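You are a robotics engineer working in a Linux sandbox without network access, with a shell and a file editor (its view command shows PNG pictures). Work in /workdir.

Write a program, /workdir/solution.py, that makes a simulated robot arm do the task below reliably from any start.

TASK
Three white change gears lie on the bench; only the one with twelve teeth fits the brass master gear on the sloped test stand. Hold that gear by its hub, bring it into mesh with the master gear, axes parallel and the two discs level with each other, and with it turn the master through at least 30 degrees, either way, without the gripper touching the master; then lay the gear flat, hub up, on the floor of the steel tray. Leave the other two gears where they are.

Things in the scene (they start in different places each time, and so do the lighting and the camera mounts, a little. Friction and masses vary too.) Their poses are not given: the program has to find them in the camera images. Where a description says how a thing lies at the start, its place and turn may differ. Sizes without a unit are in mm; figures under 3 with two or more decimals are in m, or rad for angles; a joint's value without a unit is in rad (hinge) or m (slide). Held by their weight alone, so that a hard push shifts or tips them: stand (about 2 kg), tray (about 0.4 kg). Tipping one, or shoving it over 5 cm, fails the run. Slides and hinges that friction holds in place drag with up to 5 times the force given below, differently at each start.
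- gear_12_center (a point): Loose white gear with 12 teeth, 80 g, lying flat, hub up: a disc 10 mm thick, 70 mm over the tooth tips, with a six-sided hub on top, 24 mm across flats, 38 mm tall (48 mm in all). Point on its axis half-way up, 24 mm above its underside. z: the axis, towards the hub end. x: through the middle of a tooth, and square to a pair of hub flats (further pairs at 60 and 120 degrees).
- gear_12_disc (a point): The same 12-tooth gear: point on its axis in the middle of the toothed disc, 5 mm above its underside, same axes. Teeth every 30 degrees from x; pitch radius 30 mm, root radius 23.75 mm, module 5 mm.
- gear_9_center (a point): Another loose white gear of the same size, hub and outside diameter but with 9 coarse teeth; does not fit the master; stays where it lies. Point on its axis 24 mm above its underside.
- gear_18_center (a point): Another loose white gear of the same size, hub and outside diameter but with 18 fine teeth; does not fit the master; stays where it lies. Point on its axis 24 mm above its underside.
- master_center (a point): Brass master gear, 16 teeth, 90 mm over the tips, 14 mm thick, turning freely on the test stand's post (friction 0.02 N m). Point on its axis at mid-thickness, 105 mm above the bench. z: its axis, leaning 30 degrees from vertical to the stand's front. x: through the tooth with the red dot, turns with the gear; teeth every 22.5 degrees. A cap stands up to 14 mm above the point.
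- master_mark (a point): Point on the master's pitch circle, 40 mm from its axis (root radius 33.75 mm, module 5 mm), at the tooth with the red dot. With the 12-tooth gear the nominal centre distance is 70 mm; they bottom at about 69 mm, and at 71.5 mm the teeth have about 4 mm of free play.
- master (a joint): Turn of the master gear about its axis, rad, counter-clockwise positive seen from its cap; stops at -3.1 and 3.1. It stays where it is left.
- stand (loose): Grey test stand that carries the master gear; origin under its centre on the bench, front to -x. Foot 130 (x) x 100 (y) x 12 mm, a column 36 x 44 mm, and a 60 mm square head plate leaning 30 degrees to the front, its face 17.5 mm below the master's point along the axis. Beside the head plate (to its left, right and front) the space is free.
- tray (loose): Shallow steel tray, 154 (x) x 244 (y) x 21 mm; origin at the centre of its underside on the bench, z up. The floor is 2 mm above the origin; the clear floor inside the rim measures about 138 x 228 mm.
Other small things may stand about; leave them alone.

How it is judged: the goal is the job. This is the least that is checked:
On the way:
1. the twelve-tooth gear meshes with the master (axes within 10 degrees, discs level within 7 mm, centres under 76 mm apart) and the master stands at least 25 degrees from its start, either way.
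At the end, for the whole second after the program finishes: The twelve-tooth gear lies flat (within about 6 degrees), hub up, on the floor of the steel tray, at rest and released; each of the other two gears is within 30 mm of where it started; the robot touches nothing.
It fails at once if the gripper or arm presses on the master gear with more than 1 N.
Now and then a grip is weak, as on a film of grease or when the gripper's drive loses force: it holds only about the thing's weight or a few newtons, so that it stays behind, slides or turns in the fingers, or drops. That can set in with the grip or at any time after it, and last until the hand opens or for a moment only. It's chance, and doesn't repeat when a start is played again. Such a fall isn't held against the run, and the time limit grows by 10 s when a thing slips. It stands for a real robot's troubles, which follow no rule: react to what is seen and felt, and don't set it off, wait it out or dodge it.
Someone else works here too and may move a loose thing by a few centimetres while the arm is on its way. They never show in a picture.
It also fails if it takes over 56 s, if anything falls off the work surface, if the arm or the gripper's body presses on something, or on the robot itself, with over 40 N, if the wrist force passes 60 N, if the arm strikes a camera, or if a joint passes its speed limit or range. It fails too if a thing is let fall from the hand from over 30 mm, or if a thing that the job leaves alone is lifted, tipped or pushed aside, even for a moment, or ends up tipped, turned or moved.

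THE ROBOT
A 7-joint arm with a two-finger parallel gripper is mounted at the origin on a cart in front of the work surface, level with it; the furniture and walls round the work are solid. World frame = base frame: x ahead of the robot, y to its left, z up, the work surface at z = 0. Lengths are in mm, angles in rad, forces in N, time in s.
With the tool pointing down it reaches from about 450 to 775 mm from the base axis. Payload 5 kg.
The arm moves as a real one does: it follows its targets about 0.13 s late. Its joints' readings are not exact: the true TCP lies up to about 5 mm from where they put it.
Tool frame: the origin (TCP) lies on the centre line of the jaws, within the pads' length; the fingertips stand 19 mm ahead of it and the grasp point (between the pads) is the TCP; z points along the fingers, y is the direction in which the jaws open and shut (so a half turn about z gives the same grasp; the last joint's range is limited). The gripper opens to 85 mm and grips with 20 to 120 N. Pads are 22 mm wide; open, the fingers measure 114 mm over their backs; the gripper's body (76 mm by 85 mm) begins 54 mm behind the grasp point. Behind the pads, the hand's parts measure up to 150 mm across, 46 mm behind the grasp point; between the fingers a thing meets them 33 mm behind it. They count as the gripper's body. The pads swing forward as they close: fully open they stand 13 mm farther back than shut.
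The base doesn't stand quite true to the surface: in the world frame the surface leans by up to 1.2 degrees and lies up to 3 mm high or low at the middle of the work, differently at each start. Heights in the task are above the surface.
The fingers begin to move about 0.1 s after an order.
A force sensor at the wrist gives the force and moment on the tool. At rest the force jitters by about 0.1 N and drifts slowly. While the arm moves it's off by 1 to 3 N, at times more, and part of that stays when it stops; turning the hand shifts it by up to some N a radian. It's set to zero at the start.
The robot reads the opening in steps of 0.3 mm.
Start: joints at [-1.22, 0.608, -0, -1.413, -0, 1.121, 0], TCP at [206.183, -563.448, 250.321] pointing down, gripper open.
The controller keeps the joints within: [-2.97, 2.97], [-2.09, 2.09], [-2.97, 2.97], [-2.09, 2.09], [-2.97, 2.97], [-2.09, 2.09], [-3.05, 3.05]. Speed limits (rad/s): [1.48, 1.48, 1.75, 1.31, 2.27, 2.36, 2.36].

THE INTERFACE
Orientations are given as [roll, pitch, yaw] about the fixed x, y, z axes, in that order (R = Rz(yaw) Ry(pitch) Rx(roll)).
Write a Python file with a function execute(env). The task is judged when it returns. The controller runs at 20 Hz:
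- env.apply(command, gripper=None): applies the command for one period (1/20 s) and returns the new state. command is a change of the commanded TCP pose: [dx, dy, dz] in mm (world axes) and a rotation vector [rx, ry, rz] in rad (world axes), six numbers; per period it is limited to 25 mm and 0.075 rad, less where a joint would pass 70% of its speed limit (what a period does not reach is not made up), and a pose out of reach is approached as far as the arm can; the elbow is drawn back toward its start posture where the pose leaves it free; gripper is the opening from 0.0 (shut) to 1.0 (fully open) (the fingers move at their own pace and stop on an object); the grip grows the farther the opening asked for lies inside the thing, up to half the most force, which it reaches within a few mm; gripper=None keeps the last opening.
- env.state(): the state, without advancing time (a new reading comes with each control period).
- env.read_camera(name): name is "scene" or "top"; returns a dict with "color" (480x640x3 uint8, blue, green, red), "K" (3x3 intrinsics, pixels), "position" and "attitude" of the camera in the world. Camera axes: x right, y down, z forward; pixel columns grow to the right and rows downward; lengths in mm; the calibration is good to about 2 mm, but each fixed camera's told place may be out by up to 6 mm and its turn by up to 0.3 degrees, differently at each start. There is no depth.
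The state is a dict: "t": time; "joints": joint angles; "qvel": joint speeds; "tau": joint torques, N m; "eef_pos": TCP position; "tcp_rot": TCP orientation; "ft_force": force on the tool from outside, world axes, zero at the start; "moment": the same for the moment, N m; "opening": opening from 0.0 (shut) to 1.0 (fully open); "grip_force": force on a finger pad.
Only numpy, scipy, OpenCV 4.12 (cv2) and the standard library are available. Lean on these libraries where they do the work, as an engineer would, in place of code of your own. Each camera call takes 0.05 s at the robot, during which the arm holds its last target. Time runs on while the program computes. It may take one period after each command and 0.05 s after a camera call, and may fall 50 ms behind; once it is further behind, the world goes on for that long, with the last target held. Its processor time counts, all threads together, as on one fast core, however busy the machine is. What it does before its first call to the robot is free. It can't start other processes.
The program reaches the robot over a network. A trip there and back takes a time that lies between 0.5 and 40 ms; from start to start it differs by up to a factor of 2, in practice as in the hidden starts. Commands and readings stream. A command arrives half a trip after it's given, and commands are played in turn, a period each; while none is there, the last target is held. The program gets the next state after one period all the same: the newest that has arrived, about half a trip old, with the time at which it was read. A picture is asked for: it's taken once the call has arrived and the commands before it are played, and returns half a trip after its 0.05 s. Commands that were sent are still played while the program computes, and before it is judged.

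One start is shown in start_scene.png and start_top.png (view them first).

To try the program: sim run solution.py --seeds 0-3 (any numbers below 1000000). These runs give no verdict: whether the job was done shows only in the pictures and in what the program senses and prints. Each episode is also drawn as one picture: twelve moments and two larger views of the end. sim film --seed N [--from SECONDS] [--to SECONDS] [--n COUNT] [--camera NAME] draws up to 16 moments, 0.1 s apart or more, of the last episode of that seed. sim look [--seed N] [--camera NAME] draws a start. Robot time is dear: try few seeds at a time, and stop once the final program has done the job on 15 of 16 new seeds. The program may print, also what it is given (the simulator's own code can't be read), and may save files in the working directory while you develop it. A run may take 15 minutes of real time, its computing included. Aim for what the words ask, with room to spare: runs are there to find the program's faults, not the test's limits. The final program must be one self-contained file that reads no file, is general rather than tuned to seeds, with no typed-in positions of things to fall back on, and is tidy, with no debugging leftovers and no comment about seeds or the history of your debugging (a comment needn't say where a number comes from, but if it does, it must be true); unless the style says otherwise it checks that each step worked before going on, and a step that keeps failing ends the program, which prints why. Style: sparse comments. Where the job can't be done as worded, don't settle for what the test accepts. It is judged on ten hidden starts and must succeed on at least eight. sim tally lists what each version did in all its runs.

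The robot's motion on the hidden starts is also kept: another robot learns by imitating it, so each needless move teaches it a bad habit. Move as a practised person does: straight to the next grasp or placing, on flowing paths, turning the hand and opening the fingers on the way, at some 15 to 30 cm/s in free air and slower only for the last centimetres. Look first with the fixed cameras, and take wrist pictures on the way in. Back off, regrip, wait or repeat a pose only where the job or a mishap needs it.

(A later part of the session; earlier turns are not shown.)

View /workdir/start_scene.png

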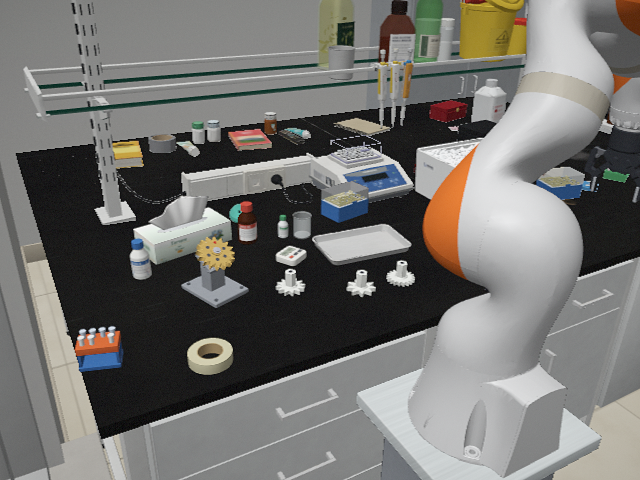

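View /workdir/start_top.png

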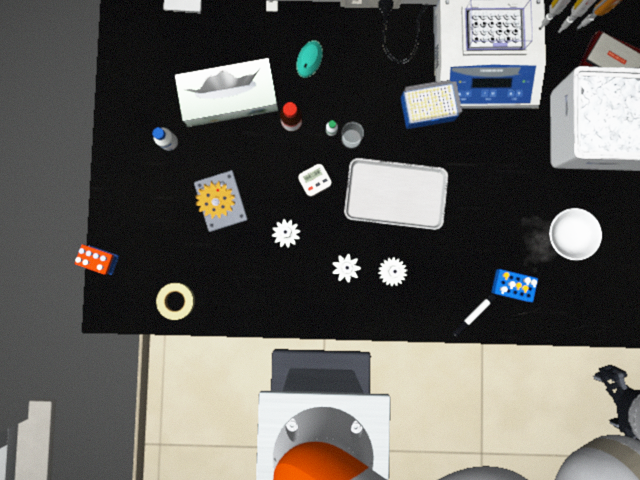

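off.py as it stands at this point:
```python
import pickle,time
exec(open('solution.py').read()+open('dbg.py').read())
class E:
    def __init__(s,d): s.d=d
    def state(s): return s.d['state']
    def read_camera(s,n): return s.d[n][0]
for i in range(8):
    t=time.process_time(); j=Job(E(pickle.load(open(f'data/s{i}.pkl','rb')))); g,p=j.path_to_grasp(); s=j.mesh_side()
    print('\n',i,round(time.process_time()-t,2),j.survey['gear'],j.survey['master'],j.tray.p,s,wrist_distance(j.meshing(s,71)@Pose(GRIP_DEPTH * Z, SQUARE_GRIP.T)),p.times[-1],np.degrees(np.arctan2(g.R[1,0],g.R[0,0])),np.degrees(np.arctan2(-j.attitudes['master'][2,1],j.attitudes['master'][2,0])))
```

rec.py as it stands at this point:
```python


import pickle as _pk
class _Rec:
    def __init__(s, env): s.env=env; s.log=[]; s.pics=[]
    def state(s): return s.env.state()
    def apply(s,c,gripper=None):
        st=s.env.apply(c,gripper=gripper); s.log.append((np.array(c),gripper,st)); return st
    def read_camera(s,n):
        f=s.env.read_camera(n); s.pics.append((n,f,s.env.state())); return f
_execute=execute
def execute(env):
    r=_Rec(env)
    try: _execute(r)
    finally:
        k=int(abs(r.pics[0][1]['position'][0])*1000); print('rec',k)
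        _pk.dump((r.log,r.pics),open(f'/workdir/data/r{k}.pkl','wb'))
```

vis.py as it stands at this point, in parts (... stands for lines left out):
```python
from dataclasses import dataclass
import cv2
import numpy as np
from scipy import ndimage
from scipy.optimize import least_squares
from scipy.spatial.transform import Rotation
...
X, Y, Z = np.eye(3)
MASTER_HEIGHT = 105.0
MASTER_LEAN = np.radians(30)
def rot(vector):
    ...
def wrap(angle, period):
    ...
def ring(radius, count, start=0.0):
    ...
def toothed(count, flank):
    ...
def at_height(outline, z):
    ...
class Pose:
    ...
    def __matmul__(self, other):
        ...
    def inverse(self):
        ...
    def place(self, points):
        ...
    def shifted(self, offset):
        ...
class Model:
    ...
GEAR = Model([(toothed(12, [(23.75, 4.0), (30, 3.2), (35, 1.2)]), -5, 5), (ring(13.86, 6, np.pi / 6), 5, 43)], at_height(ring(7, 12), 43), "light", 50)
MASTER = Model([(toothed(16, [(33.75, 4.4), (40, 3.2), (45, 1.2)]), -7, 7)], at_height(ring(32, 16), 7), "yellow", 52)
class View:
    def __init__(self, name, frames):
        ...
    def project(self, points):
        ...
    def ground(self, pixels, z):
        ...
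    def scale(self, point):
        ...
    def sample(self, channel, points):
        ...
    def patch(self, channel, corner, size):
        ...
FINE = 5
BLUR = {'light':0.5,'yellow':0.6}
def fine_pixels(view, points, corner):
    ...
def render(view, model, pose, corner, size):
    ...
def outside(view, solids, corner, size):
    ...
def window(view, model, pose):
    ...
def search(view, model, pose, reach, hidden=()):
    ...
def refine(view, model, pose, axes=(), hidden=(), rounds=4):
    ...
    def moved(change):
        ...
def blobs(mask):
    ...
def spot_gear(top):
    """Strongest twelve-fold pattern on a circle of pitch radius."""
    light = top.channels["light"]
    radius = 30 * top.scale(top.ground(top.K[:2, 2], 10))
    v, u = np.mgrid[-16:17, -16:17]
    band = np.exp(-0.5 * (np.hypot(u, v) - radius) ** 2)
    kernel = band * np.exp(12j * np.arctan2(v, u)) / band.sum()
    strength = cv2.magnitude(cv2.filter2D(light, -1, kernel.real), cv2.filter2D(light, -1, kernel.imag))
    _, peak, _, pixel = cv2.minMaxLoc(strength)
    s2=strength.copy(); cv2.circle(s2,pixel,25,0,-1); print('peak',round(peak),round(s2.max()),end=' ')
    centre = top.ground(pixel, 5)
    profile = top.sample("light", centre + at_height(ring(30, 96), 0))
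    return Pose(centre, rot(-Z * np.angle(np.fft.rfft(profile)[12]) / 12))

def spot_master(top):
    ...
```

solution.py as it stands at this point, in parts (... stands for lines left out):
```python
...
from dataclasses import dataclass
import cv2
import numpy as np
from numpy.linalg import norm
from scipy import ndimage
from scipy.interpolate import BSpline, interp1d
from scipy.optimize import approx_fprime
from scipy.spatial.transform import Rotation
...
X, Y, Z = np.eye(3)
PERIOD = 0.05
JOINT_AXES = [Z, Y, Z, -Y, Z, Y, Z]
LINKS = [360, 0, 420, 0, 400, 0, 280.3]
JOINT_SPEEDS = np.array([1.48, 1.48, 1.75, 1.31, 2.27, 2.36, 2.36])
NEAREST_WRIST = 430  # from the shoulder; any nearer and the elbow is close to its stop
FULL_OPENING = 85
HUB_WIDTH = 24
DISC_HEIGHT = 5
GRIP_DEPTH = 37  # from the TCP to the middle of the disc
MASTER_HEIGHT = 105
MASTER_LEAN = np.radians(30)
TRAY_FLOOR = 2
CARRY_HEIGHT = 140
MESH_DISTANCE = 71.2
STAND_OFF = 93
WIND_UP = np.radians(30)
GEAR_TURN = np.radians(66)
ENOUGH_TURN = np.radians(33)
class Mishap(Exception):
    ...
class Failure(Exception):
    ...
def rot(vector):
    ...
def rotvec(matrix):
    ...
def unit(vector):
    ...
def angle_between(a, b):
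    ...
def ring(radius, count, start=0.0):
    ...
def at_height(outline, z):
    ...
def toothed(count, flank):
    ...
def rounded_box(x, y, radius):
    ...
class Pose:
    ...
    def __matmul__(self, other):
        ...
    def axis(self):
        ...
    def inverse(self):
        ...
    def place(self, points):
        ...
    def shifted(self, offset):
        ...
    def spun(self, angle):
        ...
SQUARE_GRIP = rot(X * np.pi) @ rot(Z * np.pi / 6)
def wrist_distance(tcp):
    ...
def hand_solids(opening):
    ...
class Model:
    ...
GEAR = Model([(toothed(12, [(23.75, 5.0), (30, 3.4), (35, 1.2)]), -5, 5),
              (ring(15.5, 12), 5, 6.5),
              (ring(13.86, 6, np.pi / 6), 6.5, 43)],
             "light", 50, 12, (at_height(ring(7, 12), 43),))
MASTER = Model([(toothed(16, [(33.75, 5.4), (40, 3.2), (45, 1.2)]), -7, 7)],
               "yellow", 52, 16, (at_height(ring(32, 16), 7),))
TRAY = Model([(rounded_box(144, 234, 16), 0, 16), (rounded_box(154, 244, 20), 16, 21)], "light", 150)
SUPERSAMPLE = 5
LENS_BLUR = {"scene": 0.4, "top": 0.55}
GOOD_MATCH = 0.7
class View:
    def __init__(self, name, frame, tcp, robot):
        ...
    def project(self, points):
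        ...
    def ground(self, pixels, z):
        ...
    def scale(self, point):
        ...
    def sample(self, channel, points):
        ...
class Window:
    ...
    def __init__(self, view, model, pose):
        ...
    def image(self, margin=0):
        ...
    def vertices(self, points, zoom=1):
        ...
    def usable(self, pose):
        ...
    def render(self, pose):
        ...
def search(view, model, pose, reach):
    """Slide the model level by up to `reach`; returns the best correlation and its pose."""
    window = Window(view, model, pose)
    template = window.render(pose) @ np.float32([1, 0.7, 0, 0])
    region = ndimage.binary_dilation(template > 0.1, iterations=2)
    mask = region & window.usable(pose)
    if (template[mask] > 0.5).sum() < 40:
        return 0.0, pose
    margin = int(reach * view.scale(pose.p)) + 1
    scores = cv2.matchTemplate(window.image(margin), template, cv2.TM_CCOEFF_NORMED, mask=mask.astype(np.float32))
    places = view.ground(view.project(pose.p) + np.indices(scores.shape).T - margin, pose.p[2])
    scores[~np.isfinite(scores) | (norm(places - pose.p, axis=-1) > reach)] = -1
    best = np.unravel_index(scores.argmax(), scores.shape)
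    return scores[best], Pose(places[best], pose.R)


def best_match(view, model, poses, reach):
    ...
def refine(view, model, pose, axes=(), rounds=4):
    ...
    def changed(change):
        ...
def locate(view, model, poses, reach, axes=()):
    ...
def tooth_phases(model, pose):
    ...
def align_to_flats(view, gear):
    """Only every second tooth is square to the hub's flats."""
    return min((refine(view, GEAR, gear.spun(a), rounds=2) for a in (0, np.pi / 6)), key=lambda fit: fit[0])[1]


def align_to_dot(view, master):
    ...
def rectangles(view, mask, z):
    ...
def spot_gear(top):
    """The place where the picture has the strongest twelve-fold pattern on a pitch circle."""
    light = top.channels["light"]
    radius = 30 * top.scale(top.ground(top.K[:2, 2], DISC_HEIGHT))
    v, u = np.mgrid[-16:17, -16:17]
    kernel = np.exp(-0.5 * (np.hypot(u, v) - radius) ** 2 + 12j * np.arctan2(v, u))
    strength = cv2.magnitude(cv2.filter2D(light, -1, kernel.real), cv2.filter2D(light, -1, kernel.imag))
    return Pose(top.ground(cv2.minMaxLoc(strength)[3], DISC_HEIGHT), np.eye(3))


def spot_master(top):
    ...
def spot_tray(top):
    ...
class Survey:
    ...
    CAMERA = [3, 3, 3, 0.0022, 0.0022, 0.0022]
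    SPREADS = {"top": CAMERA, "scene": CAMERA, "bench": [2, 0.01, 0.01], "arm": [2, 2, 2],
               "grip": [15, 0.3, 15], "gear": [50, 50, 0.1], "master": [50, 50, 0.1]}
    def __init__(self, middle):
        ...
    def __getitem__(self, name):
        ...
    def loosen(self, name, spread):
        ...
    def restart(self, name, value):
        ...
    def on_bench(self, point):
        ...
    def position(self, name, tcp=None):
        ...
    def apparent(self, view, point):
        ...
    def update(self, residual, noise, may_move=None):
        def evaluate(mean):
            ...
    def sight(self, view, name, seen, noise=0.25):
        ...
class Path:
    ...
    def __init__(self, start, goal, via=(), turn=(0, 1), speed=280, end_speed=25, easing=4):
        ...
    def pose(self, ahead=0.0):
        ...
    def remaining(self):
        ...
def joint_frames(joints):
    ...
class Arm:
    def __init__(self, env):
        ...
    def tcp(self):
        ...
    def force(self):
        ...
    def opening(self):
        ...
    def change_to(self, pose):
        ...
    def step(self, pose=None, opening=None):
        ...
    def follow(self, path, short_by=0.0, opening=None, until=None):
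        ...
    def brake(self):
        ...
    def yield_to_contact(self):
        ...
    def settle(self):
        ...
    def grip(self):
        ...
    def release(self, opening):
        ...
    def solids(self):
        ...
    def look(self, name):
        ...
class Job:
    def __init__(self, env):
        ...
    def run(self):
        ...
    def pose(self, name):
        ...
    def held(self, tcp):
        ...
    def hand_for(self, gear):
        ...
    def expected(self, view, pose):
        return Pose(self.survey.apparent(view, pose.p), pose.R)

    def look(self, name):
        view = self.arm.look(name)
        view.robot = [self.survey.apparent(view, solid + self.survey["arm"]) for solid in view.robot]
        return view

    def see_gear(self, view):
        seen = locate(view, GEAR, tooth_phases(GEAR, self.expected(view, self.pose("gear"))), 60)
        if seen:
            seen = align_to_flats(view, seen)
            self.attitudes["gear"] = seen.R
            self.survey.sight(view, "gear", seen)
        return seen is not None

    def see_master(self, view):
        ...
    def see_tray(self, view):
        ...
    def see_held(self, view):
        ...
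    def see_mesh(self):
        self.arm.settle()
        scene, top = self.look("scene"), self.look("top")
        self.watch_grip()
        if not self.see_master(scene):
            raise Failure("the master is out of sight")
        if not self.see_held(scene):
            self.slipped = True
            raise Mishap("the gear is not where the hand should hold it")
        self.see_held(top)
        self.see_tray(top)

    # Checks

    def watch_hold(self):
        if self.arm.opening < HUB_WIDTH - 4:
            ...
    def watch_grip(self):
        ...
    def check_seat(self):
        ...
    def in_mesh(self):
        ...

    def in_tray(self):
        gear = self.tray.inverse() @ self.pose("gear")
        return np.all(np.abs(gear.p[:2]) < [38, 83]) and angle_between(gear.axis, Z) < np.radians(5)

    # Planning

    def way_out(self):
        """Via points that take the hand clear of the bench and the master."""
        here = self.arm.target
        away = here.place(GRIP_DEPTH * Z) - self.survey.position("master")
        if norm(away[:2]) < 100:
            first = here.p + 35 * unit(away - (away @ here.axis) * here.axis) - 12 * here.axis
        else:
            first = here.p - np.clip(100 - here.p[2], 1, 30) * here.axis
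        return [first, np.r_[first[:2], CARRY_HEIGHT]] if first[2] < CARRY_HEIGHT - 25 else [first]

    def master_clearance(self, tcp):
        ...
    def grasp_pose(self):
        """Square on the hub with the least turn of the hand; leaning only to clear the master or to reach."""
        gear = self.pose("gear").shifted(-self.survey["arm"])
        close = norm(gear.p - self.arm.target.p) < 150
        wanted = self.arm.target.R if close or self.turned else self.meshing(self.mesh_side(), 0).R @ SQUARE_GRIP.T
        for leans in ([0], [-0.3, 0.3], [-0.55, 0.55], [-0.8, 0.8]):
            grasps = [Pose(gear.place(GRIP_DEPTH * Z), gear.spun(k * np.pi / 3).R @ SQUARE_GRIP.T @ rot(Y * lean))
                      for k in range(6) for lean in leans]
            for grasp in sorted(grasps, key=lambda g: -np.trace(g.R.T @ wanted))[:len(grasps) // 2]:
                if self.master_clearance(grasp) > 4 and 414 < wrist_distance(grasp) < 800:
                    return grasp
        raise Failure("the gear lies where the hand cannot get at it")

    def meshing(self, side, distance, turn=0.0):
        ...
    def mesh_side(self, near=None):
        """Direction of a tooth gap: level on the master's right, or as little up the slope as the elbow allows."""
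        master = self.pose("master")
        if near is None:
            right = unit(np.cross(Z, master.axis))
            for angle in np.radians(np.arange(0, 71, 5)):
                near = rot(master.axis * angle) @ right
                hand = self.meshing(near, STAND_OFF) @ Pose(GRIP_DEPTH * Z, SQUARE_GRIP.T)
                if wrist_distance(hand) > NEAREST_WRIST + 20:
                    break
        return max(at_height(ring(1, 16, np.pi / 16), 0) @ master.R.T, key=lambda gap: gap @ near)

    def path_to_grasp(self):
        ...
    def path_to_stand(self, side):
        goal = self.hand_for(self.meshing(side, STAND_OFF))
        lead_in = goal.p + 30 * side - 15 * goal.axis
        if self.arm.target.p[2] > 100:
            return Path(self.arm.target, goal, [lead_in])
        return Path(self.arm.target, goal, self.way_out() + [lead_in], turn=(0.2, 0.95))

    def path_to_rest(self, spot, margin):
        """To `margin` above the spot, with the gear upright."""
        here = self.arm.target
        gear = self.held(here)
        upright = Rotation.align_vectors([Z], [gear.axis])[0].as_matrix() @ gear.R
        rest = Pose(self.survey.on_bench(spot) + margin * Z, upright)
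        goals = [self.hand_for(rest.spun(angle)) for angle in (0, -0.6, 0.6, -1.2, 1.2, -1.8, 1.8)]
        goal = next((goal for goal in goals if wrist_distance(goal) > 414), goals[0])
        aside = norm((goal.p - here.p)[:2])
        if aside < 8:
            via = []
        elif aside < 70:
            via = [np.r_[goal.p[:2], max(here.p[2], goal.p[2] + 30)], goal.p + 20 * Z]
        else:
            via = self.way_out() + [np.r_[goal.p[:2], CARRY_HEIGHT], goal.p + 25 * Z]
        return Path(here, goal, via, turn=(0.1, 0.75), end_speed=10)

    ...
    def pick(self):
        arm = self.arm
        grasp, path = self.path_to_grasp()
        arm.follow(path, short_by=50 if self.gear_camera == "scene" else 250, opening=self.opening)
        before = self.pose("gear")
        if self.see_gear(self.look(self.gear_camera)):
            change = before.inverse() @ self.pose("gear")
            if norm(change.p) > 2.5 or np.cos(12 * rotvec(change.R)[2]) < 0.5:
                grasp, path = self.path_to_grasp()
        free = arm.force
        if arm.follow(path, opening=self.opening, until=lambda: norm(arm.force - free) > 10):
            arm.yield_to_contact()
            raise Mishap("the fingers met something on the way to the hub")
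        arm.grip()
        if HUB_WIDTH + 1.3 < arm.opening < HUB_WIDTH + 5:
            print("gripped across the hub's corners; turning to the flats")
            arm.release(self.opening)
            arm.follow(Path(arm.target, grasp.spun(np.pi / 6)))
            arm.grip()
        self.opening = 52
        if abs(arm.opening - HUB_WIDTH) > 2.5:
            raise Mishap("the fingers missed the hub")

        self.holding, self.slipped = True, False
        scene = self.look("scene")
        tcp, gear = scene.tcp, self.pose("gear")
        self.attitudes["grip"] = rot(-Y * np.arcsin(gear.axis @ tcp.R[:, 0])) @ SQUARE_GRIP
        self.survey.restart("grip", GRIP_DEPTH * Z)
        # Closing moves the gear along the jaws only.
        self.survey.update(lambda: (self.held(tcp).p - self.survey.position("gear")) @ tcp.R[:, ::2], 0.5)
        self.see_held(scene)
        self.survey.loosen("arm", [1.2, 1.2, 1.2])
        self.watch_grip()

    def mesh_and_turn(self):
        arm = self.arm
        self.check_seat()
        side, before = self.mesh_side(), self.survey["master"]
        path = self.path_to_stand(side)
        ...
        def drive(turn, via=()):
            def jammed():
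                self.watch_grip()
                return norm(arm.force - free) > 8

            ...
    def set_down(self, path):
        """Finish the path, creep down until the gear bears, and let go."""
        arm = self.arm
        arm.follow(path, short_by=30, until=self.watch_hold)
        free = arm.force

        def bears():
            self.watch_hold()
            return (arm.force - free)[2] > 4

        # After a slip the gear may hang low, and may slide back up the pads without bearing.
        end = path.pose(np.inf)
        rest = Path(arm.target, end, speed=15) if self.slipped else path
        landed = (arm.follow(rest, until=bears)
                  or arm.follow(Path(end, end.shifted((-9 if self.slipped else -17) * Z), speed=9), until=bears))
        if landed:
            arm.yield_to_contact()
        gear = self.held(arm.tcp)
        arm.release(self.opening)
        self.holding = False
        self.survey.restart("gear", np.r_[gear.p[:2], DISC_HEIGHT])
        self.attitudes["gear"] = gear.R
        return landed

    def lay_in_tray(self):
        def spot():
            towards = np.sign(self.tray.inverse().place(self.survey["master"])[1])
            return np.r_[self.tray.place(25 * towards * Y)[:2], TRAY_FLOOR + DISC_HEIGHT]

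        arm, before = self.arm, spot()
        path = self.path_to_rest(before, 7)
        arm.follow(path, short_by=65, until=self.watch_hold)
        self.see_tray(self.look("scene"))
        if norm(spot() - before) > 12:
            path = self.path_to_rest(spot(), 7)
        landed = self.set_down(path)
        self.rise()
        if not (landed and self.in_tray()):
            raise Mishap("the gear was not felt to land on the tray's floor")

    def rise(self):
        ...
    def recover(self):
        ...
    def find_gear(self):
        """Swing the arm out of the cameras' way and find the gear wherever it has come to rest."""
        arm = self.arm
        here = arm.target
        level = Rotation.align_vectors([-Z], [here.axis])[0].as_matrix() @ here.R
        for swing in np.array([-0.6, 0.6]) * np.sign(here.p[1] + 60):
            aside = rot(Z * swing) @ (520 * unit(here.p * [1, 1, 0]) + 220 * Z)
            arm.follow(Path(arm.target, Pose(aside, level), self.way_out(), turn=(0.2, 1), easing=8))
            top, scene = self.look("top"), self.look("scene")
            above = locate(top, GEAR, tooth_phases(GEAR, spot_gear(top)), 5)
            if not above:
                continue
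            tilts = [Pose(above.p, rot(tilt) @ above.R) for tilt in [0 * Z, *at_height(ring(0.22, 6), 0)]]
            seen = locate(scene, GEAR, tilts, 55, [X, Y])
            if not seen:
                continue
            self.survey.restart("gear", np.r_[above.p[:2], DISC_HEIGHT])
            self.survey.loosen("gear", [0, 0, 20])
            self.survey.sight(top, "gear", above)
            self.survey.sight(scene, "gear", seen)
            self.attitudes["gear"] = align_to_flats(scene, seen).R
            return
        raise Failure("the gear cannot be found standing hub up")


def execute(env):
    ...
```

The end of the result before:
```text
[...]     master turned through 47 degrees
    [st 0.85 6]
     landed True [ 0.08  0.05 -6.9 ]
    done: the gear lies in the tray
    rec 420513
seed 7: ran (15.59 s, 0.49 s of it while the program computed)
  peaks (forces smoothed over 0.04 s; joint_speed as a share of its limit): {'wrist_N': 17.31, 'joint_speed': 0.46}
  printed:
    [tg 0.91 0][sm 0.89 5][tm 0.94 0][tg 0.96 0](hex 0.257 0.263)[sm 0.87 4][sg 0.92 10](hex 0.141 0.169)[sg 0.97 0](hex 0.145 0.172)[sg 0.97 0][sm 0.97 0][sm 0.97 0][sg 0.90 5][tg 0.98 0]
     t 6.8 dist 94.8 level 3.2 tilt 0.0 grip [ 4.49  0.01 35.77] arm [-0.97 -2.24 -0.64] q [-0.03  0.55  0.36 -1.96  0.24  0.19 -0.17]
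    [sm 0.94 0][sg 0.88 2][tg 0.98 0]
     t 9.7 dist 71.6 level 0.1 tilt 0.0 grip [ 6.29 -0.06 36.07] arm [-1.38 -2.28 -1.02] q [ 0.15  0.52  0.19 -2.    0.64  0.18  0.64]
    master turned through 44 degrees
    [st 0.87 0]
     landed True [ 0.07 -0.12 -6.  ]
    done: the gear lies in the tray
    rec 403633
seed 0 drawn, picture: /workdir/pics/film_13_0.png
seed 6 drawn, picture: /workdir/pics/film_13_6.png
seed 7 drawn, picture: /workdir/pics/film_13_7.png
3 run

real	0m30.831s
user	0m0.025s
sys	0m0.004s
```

```bash
cd /workdir; cat > mesh.py <<'E'
import pickle,sys,cv2,numpy as np
from scipy.spatial.transform import Rotation as R
rows=[]
for k in sys.argv[1:]:
    log,pics=pickle.load(open(f'data/r{k}.pkl','rb'));T=[]
    idx=[i for i in range(2,len(pics)) if pics[i][0]=='top' and pics[i-1][0]=='scene' and pics[i][2]['t']-pics[i-1][2]['t']<.2][-2:]
    for i in [j for i in idx for j in(i-1,i)]:
        n,f,s=pics[i];p=s['eef_pos']+R.from_euler('xyz',s['tcp_rot']).apply([0,0,30])+[0,25,0]
        h=f['K']@R.from_euler('xyz',f['attitude']).inv().apply(p-f['position'])
        T.append(cv2.resize(cv2.getRectSubPix(f['color'],(101,101),tuple(np.round(h[:2]/h[2]))),(450,450),interpolation=cv2.INTER_CUBIC))
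    while len(T)<4:T.append(np.zeros((450,450,3),np.uint8))
    rows.append(np.hstack(T))
cv2.imwrite('z.png',np.vstack(rows))
E
cat > plot.py <<'E'
import pickle,sys,cv2,numpy as np
rows=[]
for k in sys.argv[1:]:
    log,pics=pickle.load(open(f'data/r{k}.pkl','rb'));S=[l[2] for l in log]
    t=np.array([s['t'] for s in S]);p=np.array([s['eef_pos'] for s in S]);v=np.r_[0,np.linalg.norm(np.diff(p,axis=0),axis=1)/np.maximum(np.diff(t),1e-3)]
    im=np.full((340,1800,3),255,np.uint8);sx=1780/max(t[-1],18)
    for i in range(int(t[-1])+1): cv2.line(im,(int(i*sx),0),(int(i*sx),330),(220,)*3);cv2.putText(im,str(i),(int(i*sx),12),0,.4,(0,0,0))
    for y,c in((v,(255,0,0)),(p[:,2],(0,150,0)),([15*np.linalg.norm(s['ft_force']) for s in S],(0,0,255)),([s['opening']*85 for s in S],(0,0,0))):
        cv2.polylines(im,[np.c_[t*sx,330-np.array(y)].astype(np.int32)],False,c,1,cv2.LINE_AA)
    rows.append(im)
cv2.imwrite('z2.png',np.vstack(rows))
E
python3 mesh.py 417121 420513 403633; python3 plot.py 417121 420513 403633
```

View /workdir/z.png

View /workdir/z2.png

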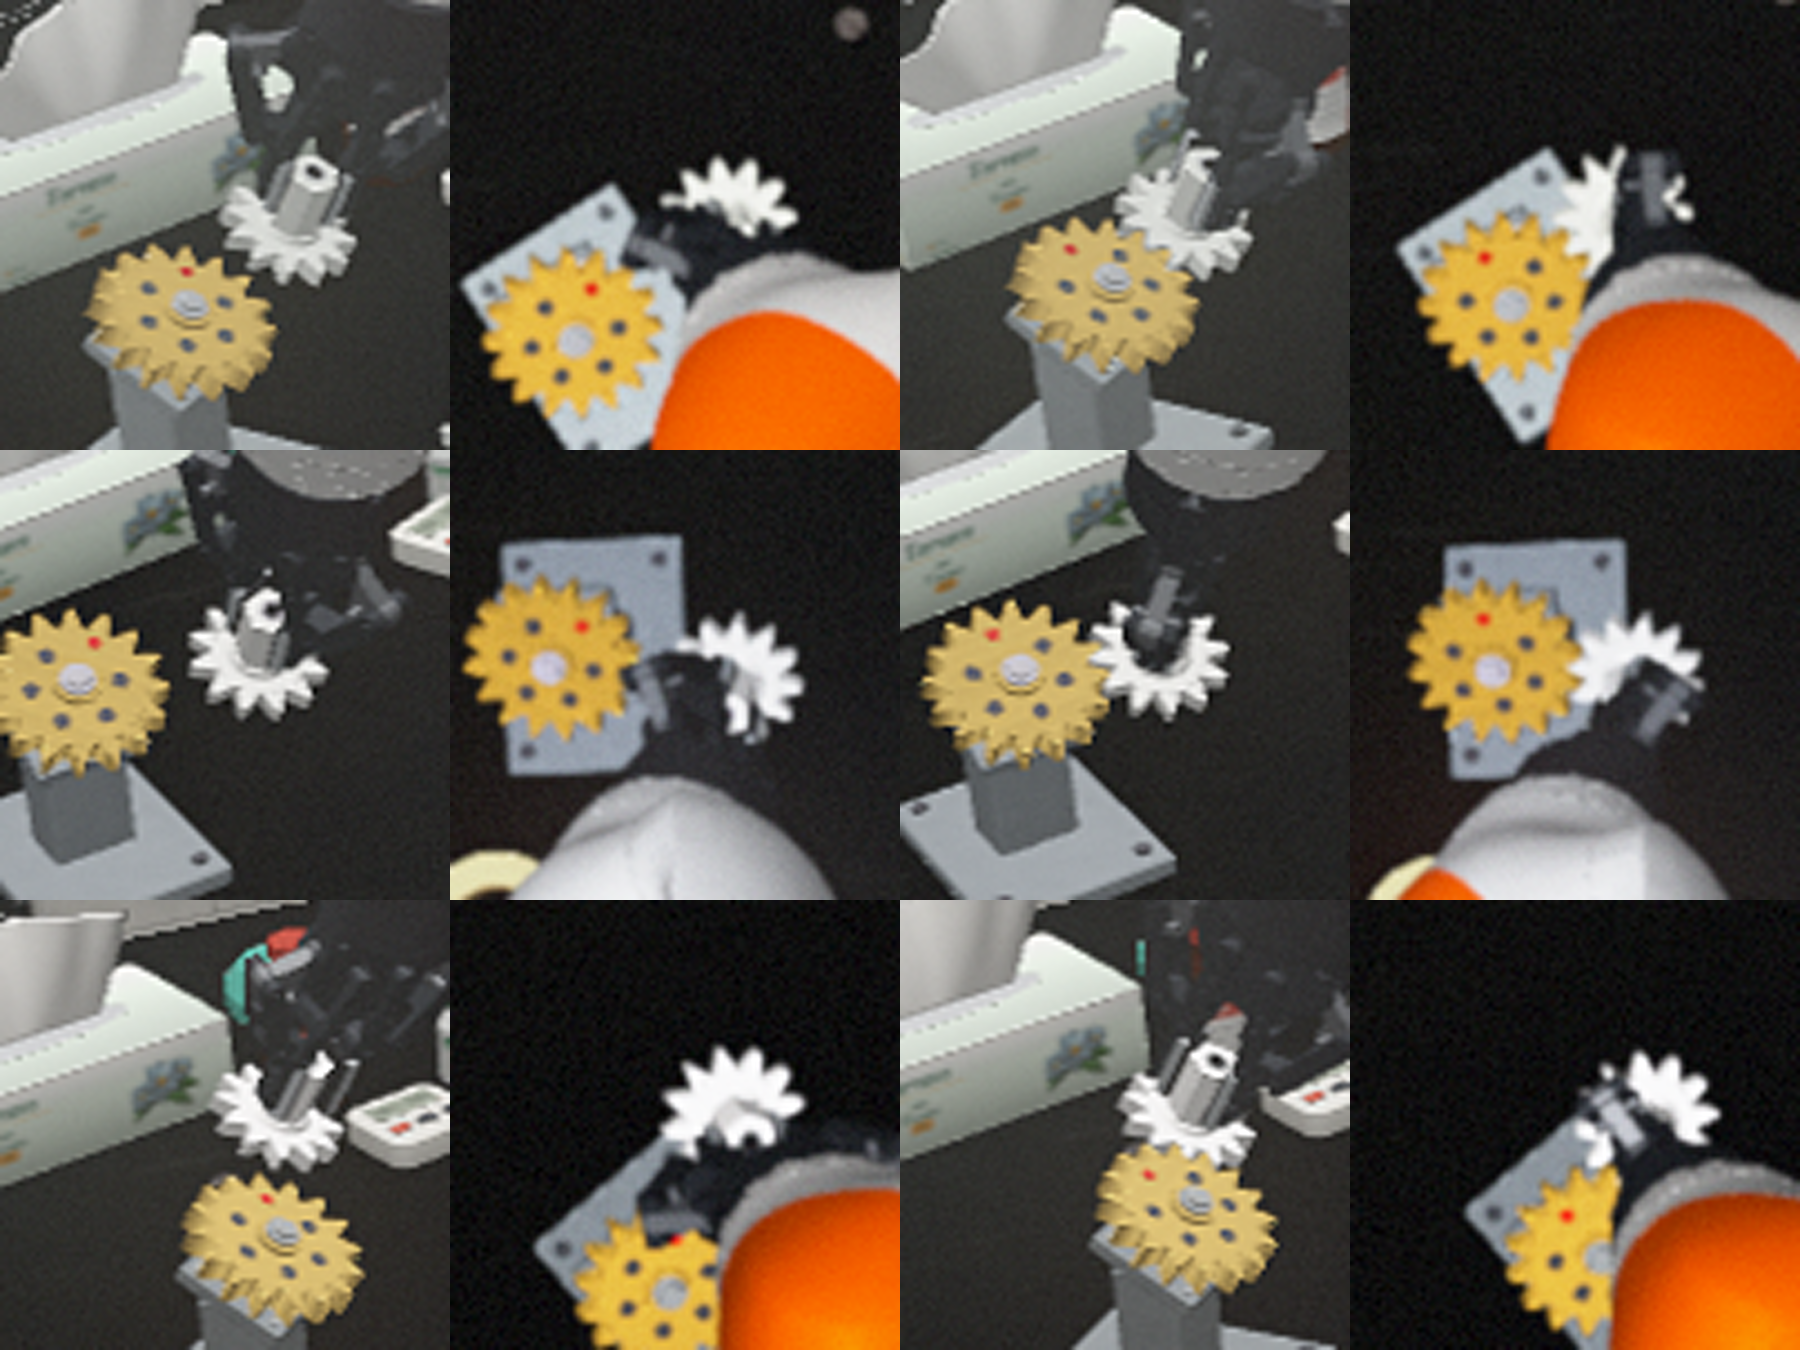

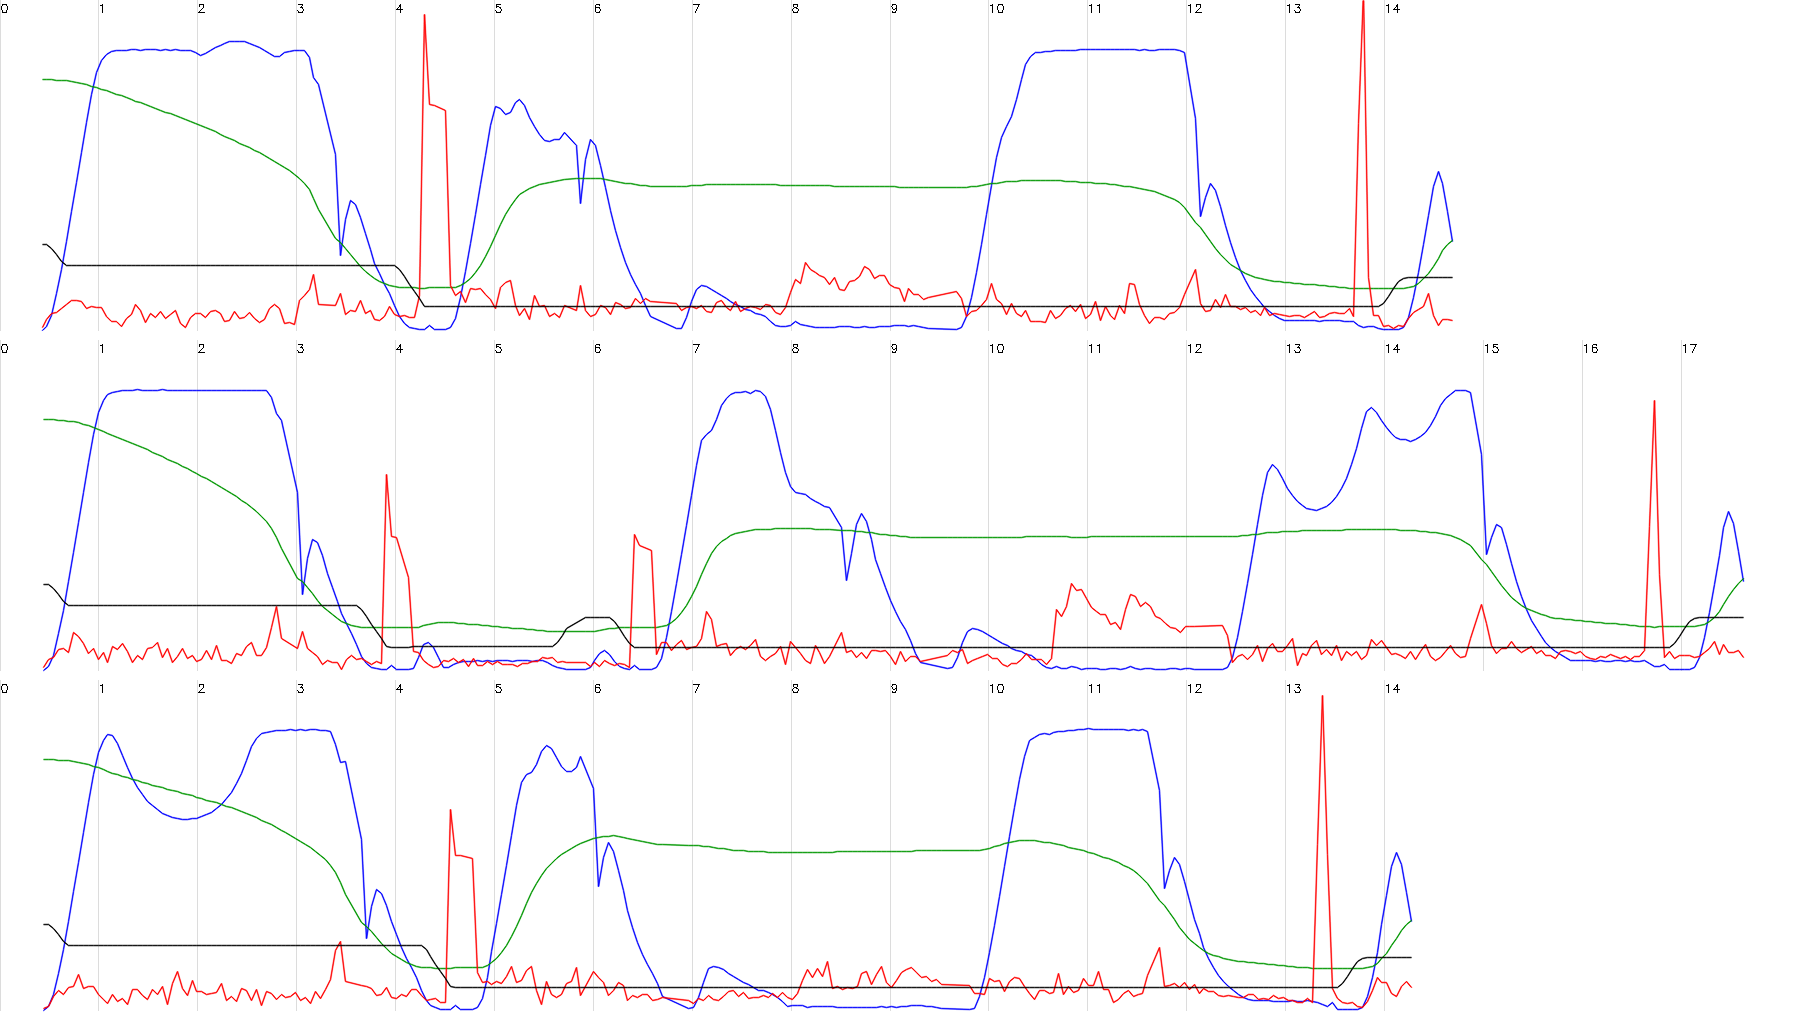

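```bash
cd /workdir; cat > ed.py <<'E'
def edit(*pairs):
    s=open('solution.py').read()
    for a,b in pairs:
        assert s.count(a)==1,(s.count(a),a)
        s=s.replace(a,b)
    open('solution.py','w').write(s)
E
python3 - <<'E'
from ed import edit
edit(('''    template = window.render(pose) @ np.float32([1, 0.7, 0, 0])
    region = ndimage.binary_dilation(template > 0.1, iterations=2)
    mask = region & window.usable(pose)
    if (template[mask] > 0.5).sum() < 40:
        return 0.0, pose
''','''    faces, flanks = cv2.split(window.render(pose))[:2]
    cover = faces + flanks
    region = ndimage.binary_dilation(cover > 0.1, iterations=2)
    mask = region & window.usable(pose)
    if cover[mask].sum() < 40:
        return 0.0, pose
    backdrop = np.clip(np.median(window.image()[region & (cover < 0.1)]) / 225, 0, 0.9)
    template = np.float32(faces + 0.7 * flanks + backdrop * (1 - cover))
'''),
('''    return min((refine(view, GEAR, gear.spun(a), rounds=2) for a in (0, np.pi / 6)), key=lambda fit: fit[0])[1]
''','''    (misfit, kept), (other_misfit, other) = (refine(view, GEAR, gear.spun(a), rounds=2) for a in (0, np.pi / 6))
    return other if other_misfit < misfit - 0.002 else kept
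'''),
('''    kernel = np.exp(-0.5 * (np.hypot(u, v) - radius) ** 2 + 12j * np.arctan2(v, u))
    strength = cv2.magnitude(cv2.filter2D(light, -1, kernel.real), cv2.filter2D(light, -1, kernel.imag))
''','''    band = np.exp(-0.5 * (np.hypot(u, v) - radius) ** 2)
    band /= band.sum()
    wave = band * np.exp(12j * np.arctan2(v, u))
    contrast = np.sqrt(np.abs(cv2.filter2D(light ** 2, -1, band) - cv2.filter2D(light, -1, band) ** 2))
    strength = cv2.magnitude(cv2.filter2D(light, -1, wave.real), cv2.filter2D(light, -1, wave.imag)) / (contrast + 5)
'''),
('''or as little up the slope as the elbow allows."""''','''or as little up the slope as the joints allow."""'''),
('''                if wrist_distance(hand) > NEAREST_WRIST + 20:
''','''                twist = angle_between(near, unit(master.p * [1, 1, 0]))
                if wrist_distance(hand) > NEAREST_WRIST + 15 and twist < np.radians(100):
'''),
('''    def way_out(self):
        """Via points that take the hand clear of the bench and the master."""
        here = self.arm.target
        away = here.place(GRIP_DEPTH * Z) - self.survey.position("master")
''','''    def way_to(self, point):
        """Via points that take the hand up from the bench and round the master on its way to the point."""
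        here, master = self.arm.target, self.survey.position("master")
        away = here.place(GRIP_DEPTH * Z) - master
'''),
('''        return [first, np.r_[first[:2], CARRY_HEIGHT]] if first[2] < CARRY_HEIGHT - 25 else [first]
''','''        via = [first, np.r_[first[:2], CARRY_HEIGHT]] if first[2] < CARRY_HEIGHT - 25 else [first]
        leg = point - via[-1]
        share = (master - first)[:2] @ leg[:2] / (leg[:2] @ leg[:2])
        passing = via[-1] + share * leg
        outward = (passing - master) * [1, 1, 0]
        if 0.1 < share < 0.9 and norm(outward) < 130:
            via.append(passing - outward + 150 * unit(outward))
        return via
'''),
('self.way_out() + [lead_in]','self.way_to(lead_in) + [lead_in]'),
('''            via = self.way_out() + [np.r_[goal.p[:2], CARRY_HEIGHT], goal.p + 25 * Z]
''','''            over = np.r_[goal.p[:2], CARRY_HEIGHT]
            via = self.way_to(over) + [over, goal.p + 25 * Z]
'''),
('self.way_out(), turn','self.way_to(aside), turn'),
('master_clearance(grasp) > 4','master_clearance(grasp) > 8'),
('norm(arm.force - free) > 8','norm(arm.force - free) > 10'),
('''        if self.arm.target.p[2] > 100:
''','''        if norm(self.arm.target.p - lead_in) < 80:
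'''),
('''        self.see_held(scene)
        self.survey.loosen("arm", [1.2, 1.2, 1.2])
        self.watch_grip()
''','''        self.see_held(scene)
        self.see_master(scene)
        self.watch_hold()
        if self.slipped:
            self.let_go()
            raise Mishap("the grip is weak")
        if angle_between(tcp.axis, -Z) < 0.05 and self.survey["gear"][2] < 2 * DISC_HEIGHT:
            self.home = self.survey["gear"]
        self.survey.loosen("arm", [1.2, 1.2, 1.2])
'''),
('''        gear = self.held(arm.tcp)
        arm.release(self.opening)
        self.holding = False
        self.survey.restart("gear", np.r_[gear.p[:2], DISC_HEIGHT])
        self.attitudes["gear"] = gear.R
        return landed
''','''        self.let_go()
        return landed

    def let_go(self):
        gear = self.held(self.arm.tcp)
        self.arm.release(self.opening)
        self.holding = False
        self.survey.restart("gear", np.r_[gear.p[:2], DISC_HEIGHT])
        self.attitudes["gear"] = gear.R
'''),
('''        if not (landed and self.in_tray()):
            raise Mishap("the gear was not felt to land on the tray's floor")
''','''        seen = self.see_gear(self.look("scene"), reach=15)
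        if not ((landed or seen) and self.in_tray()):
            raise Mishap("the gear was neither felt nor seen to land on the tray's floor")
'''),
('def see_gear(self, view):','def see_gear(self, view, reach=60):'),
('self.pose("gear"))), 60)','self.pose("gear"))), reach)'),
)
E
python3 off.py | grep -v '^\[';cat solution.py dbg.py rec.py > dev.py; time sim run dev.py --seeds 10-17
```

```text
 0 0.28 [458.1  62.8   5. ] [531.17 323.74 105.  ] [ 638.58 -329.83   -3.22] [ 0.61 -0.79  0.04] 477.9330203801178 3.3834581209204635 -51.556547744807496 -51.81292786669561
 1 0.27 [450.25  81.13   5.  ] [548.47 348.18 105.  ] [ 643.52 -206.65    1.74] [ 0.4  -0.89  0.23] 506.5301180518282 3.4327804170434884 -12.270591124917106 -29.351426378468044
 2 0.29 [456.69  -8.84   4.99] [565.66 278.28 105.  ] [ 607.88 -179.83   -3.18] [ 0.49 -0.87 -0.09] 490.4157209668588 3.152814146709011 -28.610949871374494 0.7525237553200153
 3 0.28 [404.76 145.77   5.  ] [507.48 361.96 105.  ] [ 552.37 -165.65   -1.94] [ 0.55 -0.79  0.26] 484.0925261183421 3.598820560921855 -35.1987176929334 64.54754415724736
 4 0.27 [489.15 -49.91   5.  ] [598.46 310.14 105.  ] [ 669.01 -232.08    2.93] [ 0.68 -0.73  0.05] 546.7324500947708 3.073075684497638 -39.731441736924374 61.67806618128751
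 5 0.27 [432.     4.22   5.  ] [566.88 169.36 105.  ] [ 621.64 -198.18   -0.23] [ 0.32 -0.92  0.23] 449.4389238213088 3.1596969458827764 -63.22116886613015 61.69384734380211
 6 0.28 [ 539.16 -111.84    5.  ] [539.63 342.71 105.  ] [ 667.04 -247.25   -0.74] [ 0.56 -0.78  0.29] 505.3105652254965 2.986369310747352 -28.196808385458958 -43.455629820038666
 7 0.28 [515.65   3.13   4.99] [477.76 251.72 105.01] [ 523.85 -242.22   -3.93] [ 0.89 -0.38  0.25] 439.1777309037642 3.6146777057421247 24.77145278761465 -48.216175172800796
seed 10: ran (16.1 s, 0.62 s of it while the program computed)
  peaks (forces smoothed over 0.04 s; joint_speed as a share of its limit): {'wrist_N': 13.2, 'joint_speed': 0.53}
  printed:
    [tg 0.96 0][sm 0.87 10][tm 0.93 0][tg 0.97 0](hex 0.250 0.252)[sm 0.88 10][sg 0.97 0](hex 0.119 0.133)[sg 0.98 0](hex 0.123 0.136)[sg 0.96 2][sm 0.96 0][sm 0.97 0][sm 0.97 0][sg 0.77 2][tg 0.97 0]
     t 6.7 dist 94.2 level 0.1 tilt 0.0 grip [-1.29  0.03 37.11] arm [-0.45 -1.59  0.07] q [ 0.52  0.57 -0.22 -1.95 -0.38  0.15  1.51]
    [sm 0.94 0][sg 0.89 0][tg 0.81 0]
     t 9.5 dist 71.4 level 0.0 tilt 0.0 grip [-0.91 -0.01 37.06] arm [-0.56 -1.65 -0.04] q [ 0.71  0.61 -0.4  -1.95  0.14  0.14  2.23]
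    master turned through 46 degrees
    [st 0.84 7]
     landed True [-0.02  0.02 -8.29]
    [sg 0.81 6](hex 0.072 0.081)done: the gear lies in the tray
    rec 425668
seed 11: ran (23.73 s, 0.87 s of it while the program computed)
  peaks (forces smoothed over 0.04 s; joint_speed as a share of its limit): {'wrist_N': 16.32, 'joint_speed': 0.53}
  printed:
    [tg 0.91 0][sm 0.92 9][tm 0.92 0][tg 0.98 0](hex 0.214 0.222)[sm 0.89 9][sg 0.94 0](hex 0.119 0.148)[sg 0.97 0](hex 0.120 0.146)[sg 0.92 8][sm 0.95 0][sm 0.95 0][sm 0.95 0][sg 0.89 0][tg 0.97 2]
     t 7.1 dist 94.0 level -1.0 tilt 0.0 grip [ 0.19  0.07 37.75] arm [-0.92 -2.48 -0.38] q [ 0.32  0.65  0.09 -1.86 -0.2   0.11  1.3 ]
    7.7 s: the grip has gone weak
    
     landed True [-0.05  0.01  0.22]
    [sg 0.95 4](hex 0.119 0.147)[sg 0.97 0](hex 0.121 0.146)[sg 0.98 0][sm 0.95 0][sm 0.95 0][sm 0.95 0][sg 0.90 0][tg 0.98 2]
     t 14.6 dist 93.7 level -0.6 tilt 0.0 grip [ 0.22  0.01 37.44] arm [-0.64 -2.89 -0.5 ] q [ 0.35  0.65  0.06 -1.87 -0.06  0.11  1.17]
    [sm 0.95 0][sg 0.88 11][tg 0.00 0]
     t 17.4 dist 71.3 level 0.1 tilt 0.0 grip [ 4.86  0.01 37.65] arm [-1.65 -1.79 -1.05] q [ 0.51  0.64 -0.09 -1.86  0.41  0.12  1.93]
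    master turned through 39 degrees
    [st 0.80 7]
     landed True [-0.02 -0.06 -3.73]
    [sg 0.41 13]done: the gear lies in the tray
    rec 382724
seed 12: ran (47.83 s, 1.01 s of it while the program computed)
  peaks (forces smoothed over 0.04 s; joint_speed as a share of its limit): {'wrist_N': 36.74, 'joint_speed': 0.53}
  printed:
    [tg 0.92 0][sm 0.95 8][tm 0.95 0][tg 0.97 0](hex 0.252 0.255)[sm 0.94 8][sg 0.94 5](hex 0.168 0.173)[sg 0.95 0](hex 0.163 0.166)[sg 0.96 2][sm 0.97 0][sm 0.97 0][sm 0.97 0][sg 0.69 2]6.3 s: the gear is not where the hand should hold it
    
     landed True [-0.02  0.01 -4.69]
    [sg 0.95 0](hex 0.150 0.154)[sg 0.95 0](hex 0.149 0.157)[sg 0.96 0][sm 0.97 0][sm 0.97 0][sm 0.97 0][sg 0.69 2]14.0 s: the gear is not where the hand should hold it
    
     landed True [-0.03  0.   -4.69]
    [sg 0.95 0](hex 0.149 0.150)[sg 0.95 0](hex 0.148 0.152)gripped across the hub's corners; turning to the flats
    [sg 0.96 0][sm 0.97 0][sm 0.97 0][sm 0.97 0][sg 0.69 2]24.2 s: the gear is not where the hand should hold it
    
     landed True [-0.05  0.03 -4.2 ]
    [sg 0.95 0](hex 0.152 0.161)[sg 0.95 0](hex 0.148 0.162)[sg 0.96 0][sm 0.97 0][sm 0.97 0][sm 0.97 0][sg 0.70 2]31.7 s: the gear is not where the hand should hold it
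    
     landed True [-0.03 -0.   -4.69]
    [sg 0.95 0](hex 0.146 0.155)[sg 0.95 0](hex 0.148 0.155)[sg 0.96 0][sm 0.97 0][sm 0.97 0][sm 0.97 0][sg 0.70 2][tg 0.98 2]
     t 39.1 dist 94.1 level -0.3 tilt 0.0 grip [ 0.25  0.01 36.22] arm [-0.55 -1.92 -1.11] q [ 0.2   0.52  0.03 -2.    0.1   0.1   0.41]
    [sm 0.96 0][sg 0.84 0][tg 0.00 0]
     t 41.9 dist 71.2 level 0.1 tilt 0.0 grip [ 0.81 -0.   36.13] arm [-0.93 -1.84 -1.29] q [ 0.35  0.51 -0.09 -2.03  0.49  0.09  1.23]
    master turned through 46 degrees
    [st 0.85 13]
     landed True [-0.05 -0.01 -2.01]
    [sg 0.78 13](hex 0.106 0.109)done: the gear lies in the tray
    rec 378809
seed 13: ran (16.32 s, 0.61 s of it while the program computed)
  peaks (forces smoothed over 0.04 s; joint_speed as a share of its limit): {'wrist_N': 20.12, 'joint_speed': 0.52}; upsets: ['gear_12 was moved 32 mm at 2.1 s']
  printed:
    [tg 0.94 0][sm 0.93 11][tm 0.95 0][tg 0.97 0](hex 0.243 0.243)[sm 0.93 9][sg 0.94 3](hex 0.136 0.168)[sg 0.88 33](hex 0.140 0.177)[sg 0.95 0][sm 0.97 0][sm 0.97 0][sm 0.97 0][sg 0.91 0][tg 0.98 3]
     t 7.1 dist 94.4 level -1.5 tilt 0.0 grip [ 0.13  0.01 37.5 ] arm [ 0.26 -0.77 -0.45] q [ 0.36  0.67 -0.03 -1.77 -0.01  0.18  1.01]
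    [sm 0.95 0][sg 0.84 6][tg 0.81 0]
     t 9.9 dist 71.5 level 0.2 tilt 0.0 grip [-2.94 -0.02 37.27] arm [ 0.89 -1.61  0.16] q [ 0.54  0.68 -0.2  -1.77  0.38  0.19  1.87]
    master turned through 51 degrees
    [st 0.87 0]
     landed True [ 0.06  0.05 -7.79]
    [sg 0.86 0](hex 0.072 0.089)done: the gear lies in the tray
    rec 434583
seed 14: ran (16.17 s, 0.64 s of it while the program computed)
  peaks (forces smoothed over 0.04 s; joint_speed as a share of its limit): {'wrist_N': 21.44, 'joint_speed': 0.53}
  printed:
    [tg 0.95 0][sm 0.93 0][tm 0.93 0][tg 0.97 0](hex 0.257 0.260)[sm 0.91 2][sg 0.95 5](hex 0.109 0.138)[sg 0.98 0](hex 0.111 0.134)[sg 0.98 0][sm 0.97 0][sm 0.97 0][sm 0.97 0][sg 0.98 5][tg 0.99 0]
     t 7.0 dist 93.7 level 0.9 tilt 0.0 grip [ 1.48 -0.   37.63] arm [-0.04 -0.49  0.97] q [ 0.63  0.59 -0.1  -1.98 -0.21  0.06  1.47]
    [sm 0.89 0][sg 0.95 5][tg 0.00 0]
     t 9.8 dist 71.4 level 0.2 tilt 0.0 grip [ 4.33 -0.06 36.88] arm [-0.56 -0.16  0.1 ] q [ 0.77  0.6  -0.22 -1.97  0.33  0.07  2.15]
    master turned through 42 degrees
    [st 0.88 0]
     landed True [-0.01 -0.09 -3.53]
    [sg 0.75 7](hex 0.059 0.080)done: the gear lies in the tray
    rec 379446
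seed 15: ran (15.91 s, 0.62 s of it while the program computed)
  peaks (forces smoothed over 0.04 s; joint_speed as a share of its limit): {'wrist_N': 21.34, 'joint_speed': 0.52}
  printed:
    [tg 0.92 0][sm 0.91 13][tm 0.96 0][tg 0.98 0](hex 0.197 0.203)[sm 0.94 11][sg 0.95 10](hex 0.137 0.172)[sg 0.98 0](hex 0.138 0.168)[sg 0.96 5][sm 0.97 0][sm 0.97 0][sm 0.97 0][sg 0.92 5][tg 0.97 2]
     t 6.9 dist 96.2 level 1.4 tilt 0.0 grip [ 3.91  0.   38.39] arm [-0.87 -1.89  0.46] q [ 0.6   0.66 -0.21 -1.81  0.02  0.17  1.3 ]
    [sm 0.87 0][sg 0.88 5][tg 0.00 0]
     t 9.7 dist 71.4 level 0.1 tilt 0.0 grip [ 3.01 -0.05 38.13] arm [-0.69 -2.38  0.54] q [ 0.76  0.7  -0.37 -1.77  0.35  0.21  2.21]
    master turned through 49 degrees
    [st 0.91 0]
     landed True [ 0.02 -0.1  -6.47]
    [sg 0.86 3](hex 0.094 0.099)done: the gear lies in the tray
    rec 391604
seed 16: ran (16.52 s, 0.66 s of it while the program computed)
  peaks (forces smoothed over 0.04 s; joint_speed as a share of its limit): {'wrist_N': 17.3, 'joint_speed': 0.52}; upsets: ['gear_12 was moved 20 mm at 2.5 s']
  printed:
    [tg 0.90 0][sm 0.93 14][tm 0.96 0][tg 0.96 0](hex 0.252 0.253)[sm 0.94 14][sg 0.84 2](hex 0.175 0.200)[sg 0.91 21](hex 0.152 0.176)[sg 0.91 5][sm 0.97 0][sm 0.97 0][sm 0.97 0][sg 0.93 2][tg 0.99 0]
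     t 7.3 dist 94.1 level 0.9 tilt 0.0 grip [-1.85  0.05 35.81] arm [-1.16 -3.03 -0.65] q [ 0.37  0.6   0.05 -1.92 -0.13  0.1   1.03]
    [sm 0.97 0][sg 0.88 2][tg 0.82 0]
     t 10.1 dist 71.0 level 0.6 tilt 0.0 grip [-0.46  0.02 35.26] arm [-1.53 -2.97 -1.01] q [ 0.54  0.6  -0.1  -1.92  0.36  0.11  1.77]
    master turned through 45 degrees
    [st 0.78 3]
     landed True [-0.04  0.02 -4.64]
    [sg 0.80 0](hex 0.111 0.146)done: the gear lies in the tray
    rec 393723
seed 17: ran (15.78 s, 0.66 s of it while the program computed)
  peaks (forces smoothed over 0.04 s; joint_speed as a share of its limit): {'wrist_N': 17.31, 'joint_speed': 0.53}
  printed:
    [tg 0.96 2][sm 0.95 20][tm 0.95 0][tg 0.98 0](hex 0.210 0.213)[sm 0.91 21][sg 0.94 0](hex 0.132 0.151)[sg 0.98 0](hex 0.131 0.150)[sg 0.99 0][sm 0.97 0][sm 0.97 0][sm 0.97 0][sg 0.96 2][tg 0.98 0]
     t 6.6 dist 94.2 level -0.0 tilt 0.0 grip [ 0.02  0.01 36.48] arm [ 0.11 -1.22 -0.6 ] q [ 0.32  0.56  0.03 -1.96 -0.1   0.09  1.03]
    [sm 0.96 0][sg 0.91 7][tg 0.00 0]
     t 9.4 dist 71.4 level 0.4 tilt 0.0 grip [ 4.25 -0.02 36.4 ] arm [-0.68 -0.52 -1.43] q [ 0.48  0.57 -0.12 -1.97  0.38  0.09  1.78]
    master turned through 39 degrees
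    [st 0.91 3]
     landed True [ 0.   -0.14 -7.3 ]
    [sg 0.81 0](hex 0.085 0.099)done: the gear lies in the tray
    rec 407293
seed 10 drawn, picture: /workdir/pics/film_21_10.png
seed 11 drawn, picture: /workdir/pics/film_21_11.png
seed 12 drawn, picture: /workdir/pics/film_21_12.png
seed 13 drawn, picture: /workdir/pics/film_21_13.png
seed 14 drawn, picture: /workdir/pics/film_21_14.png
seed 15 drawn, picture: /workdir/pics/film_21_15.png
seed 16 drawn, picture: /workdir/pics/film_21_16.png
seed 17 drawn, picture: /workdir/pics/film_21_17.png
8 run

real	1m14.090s
user	0m0.025s
sys	0m0.005s
```

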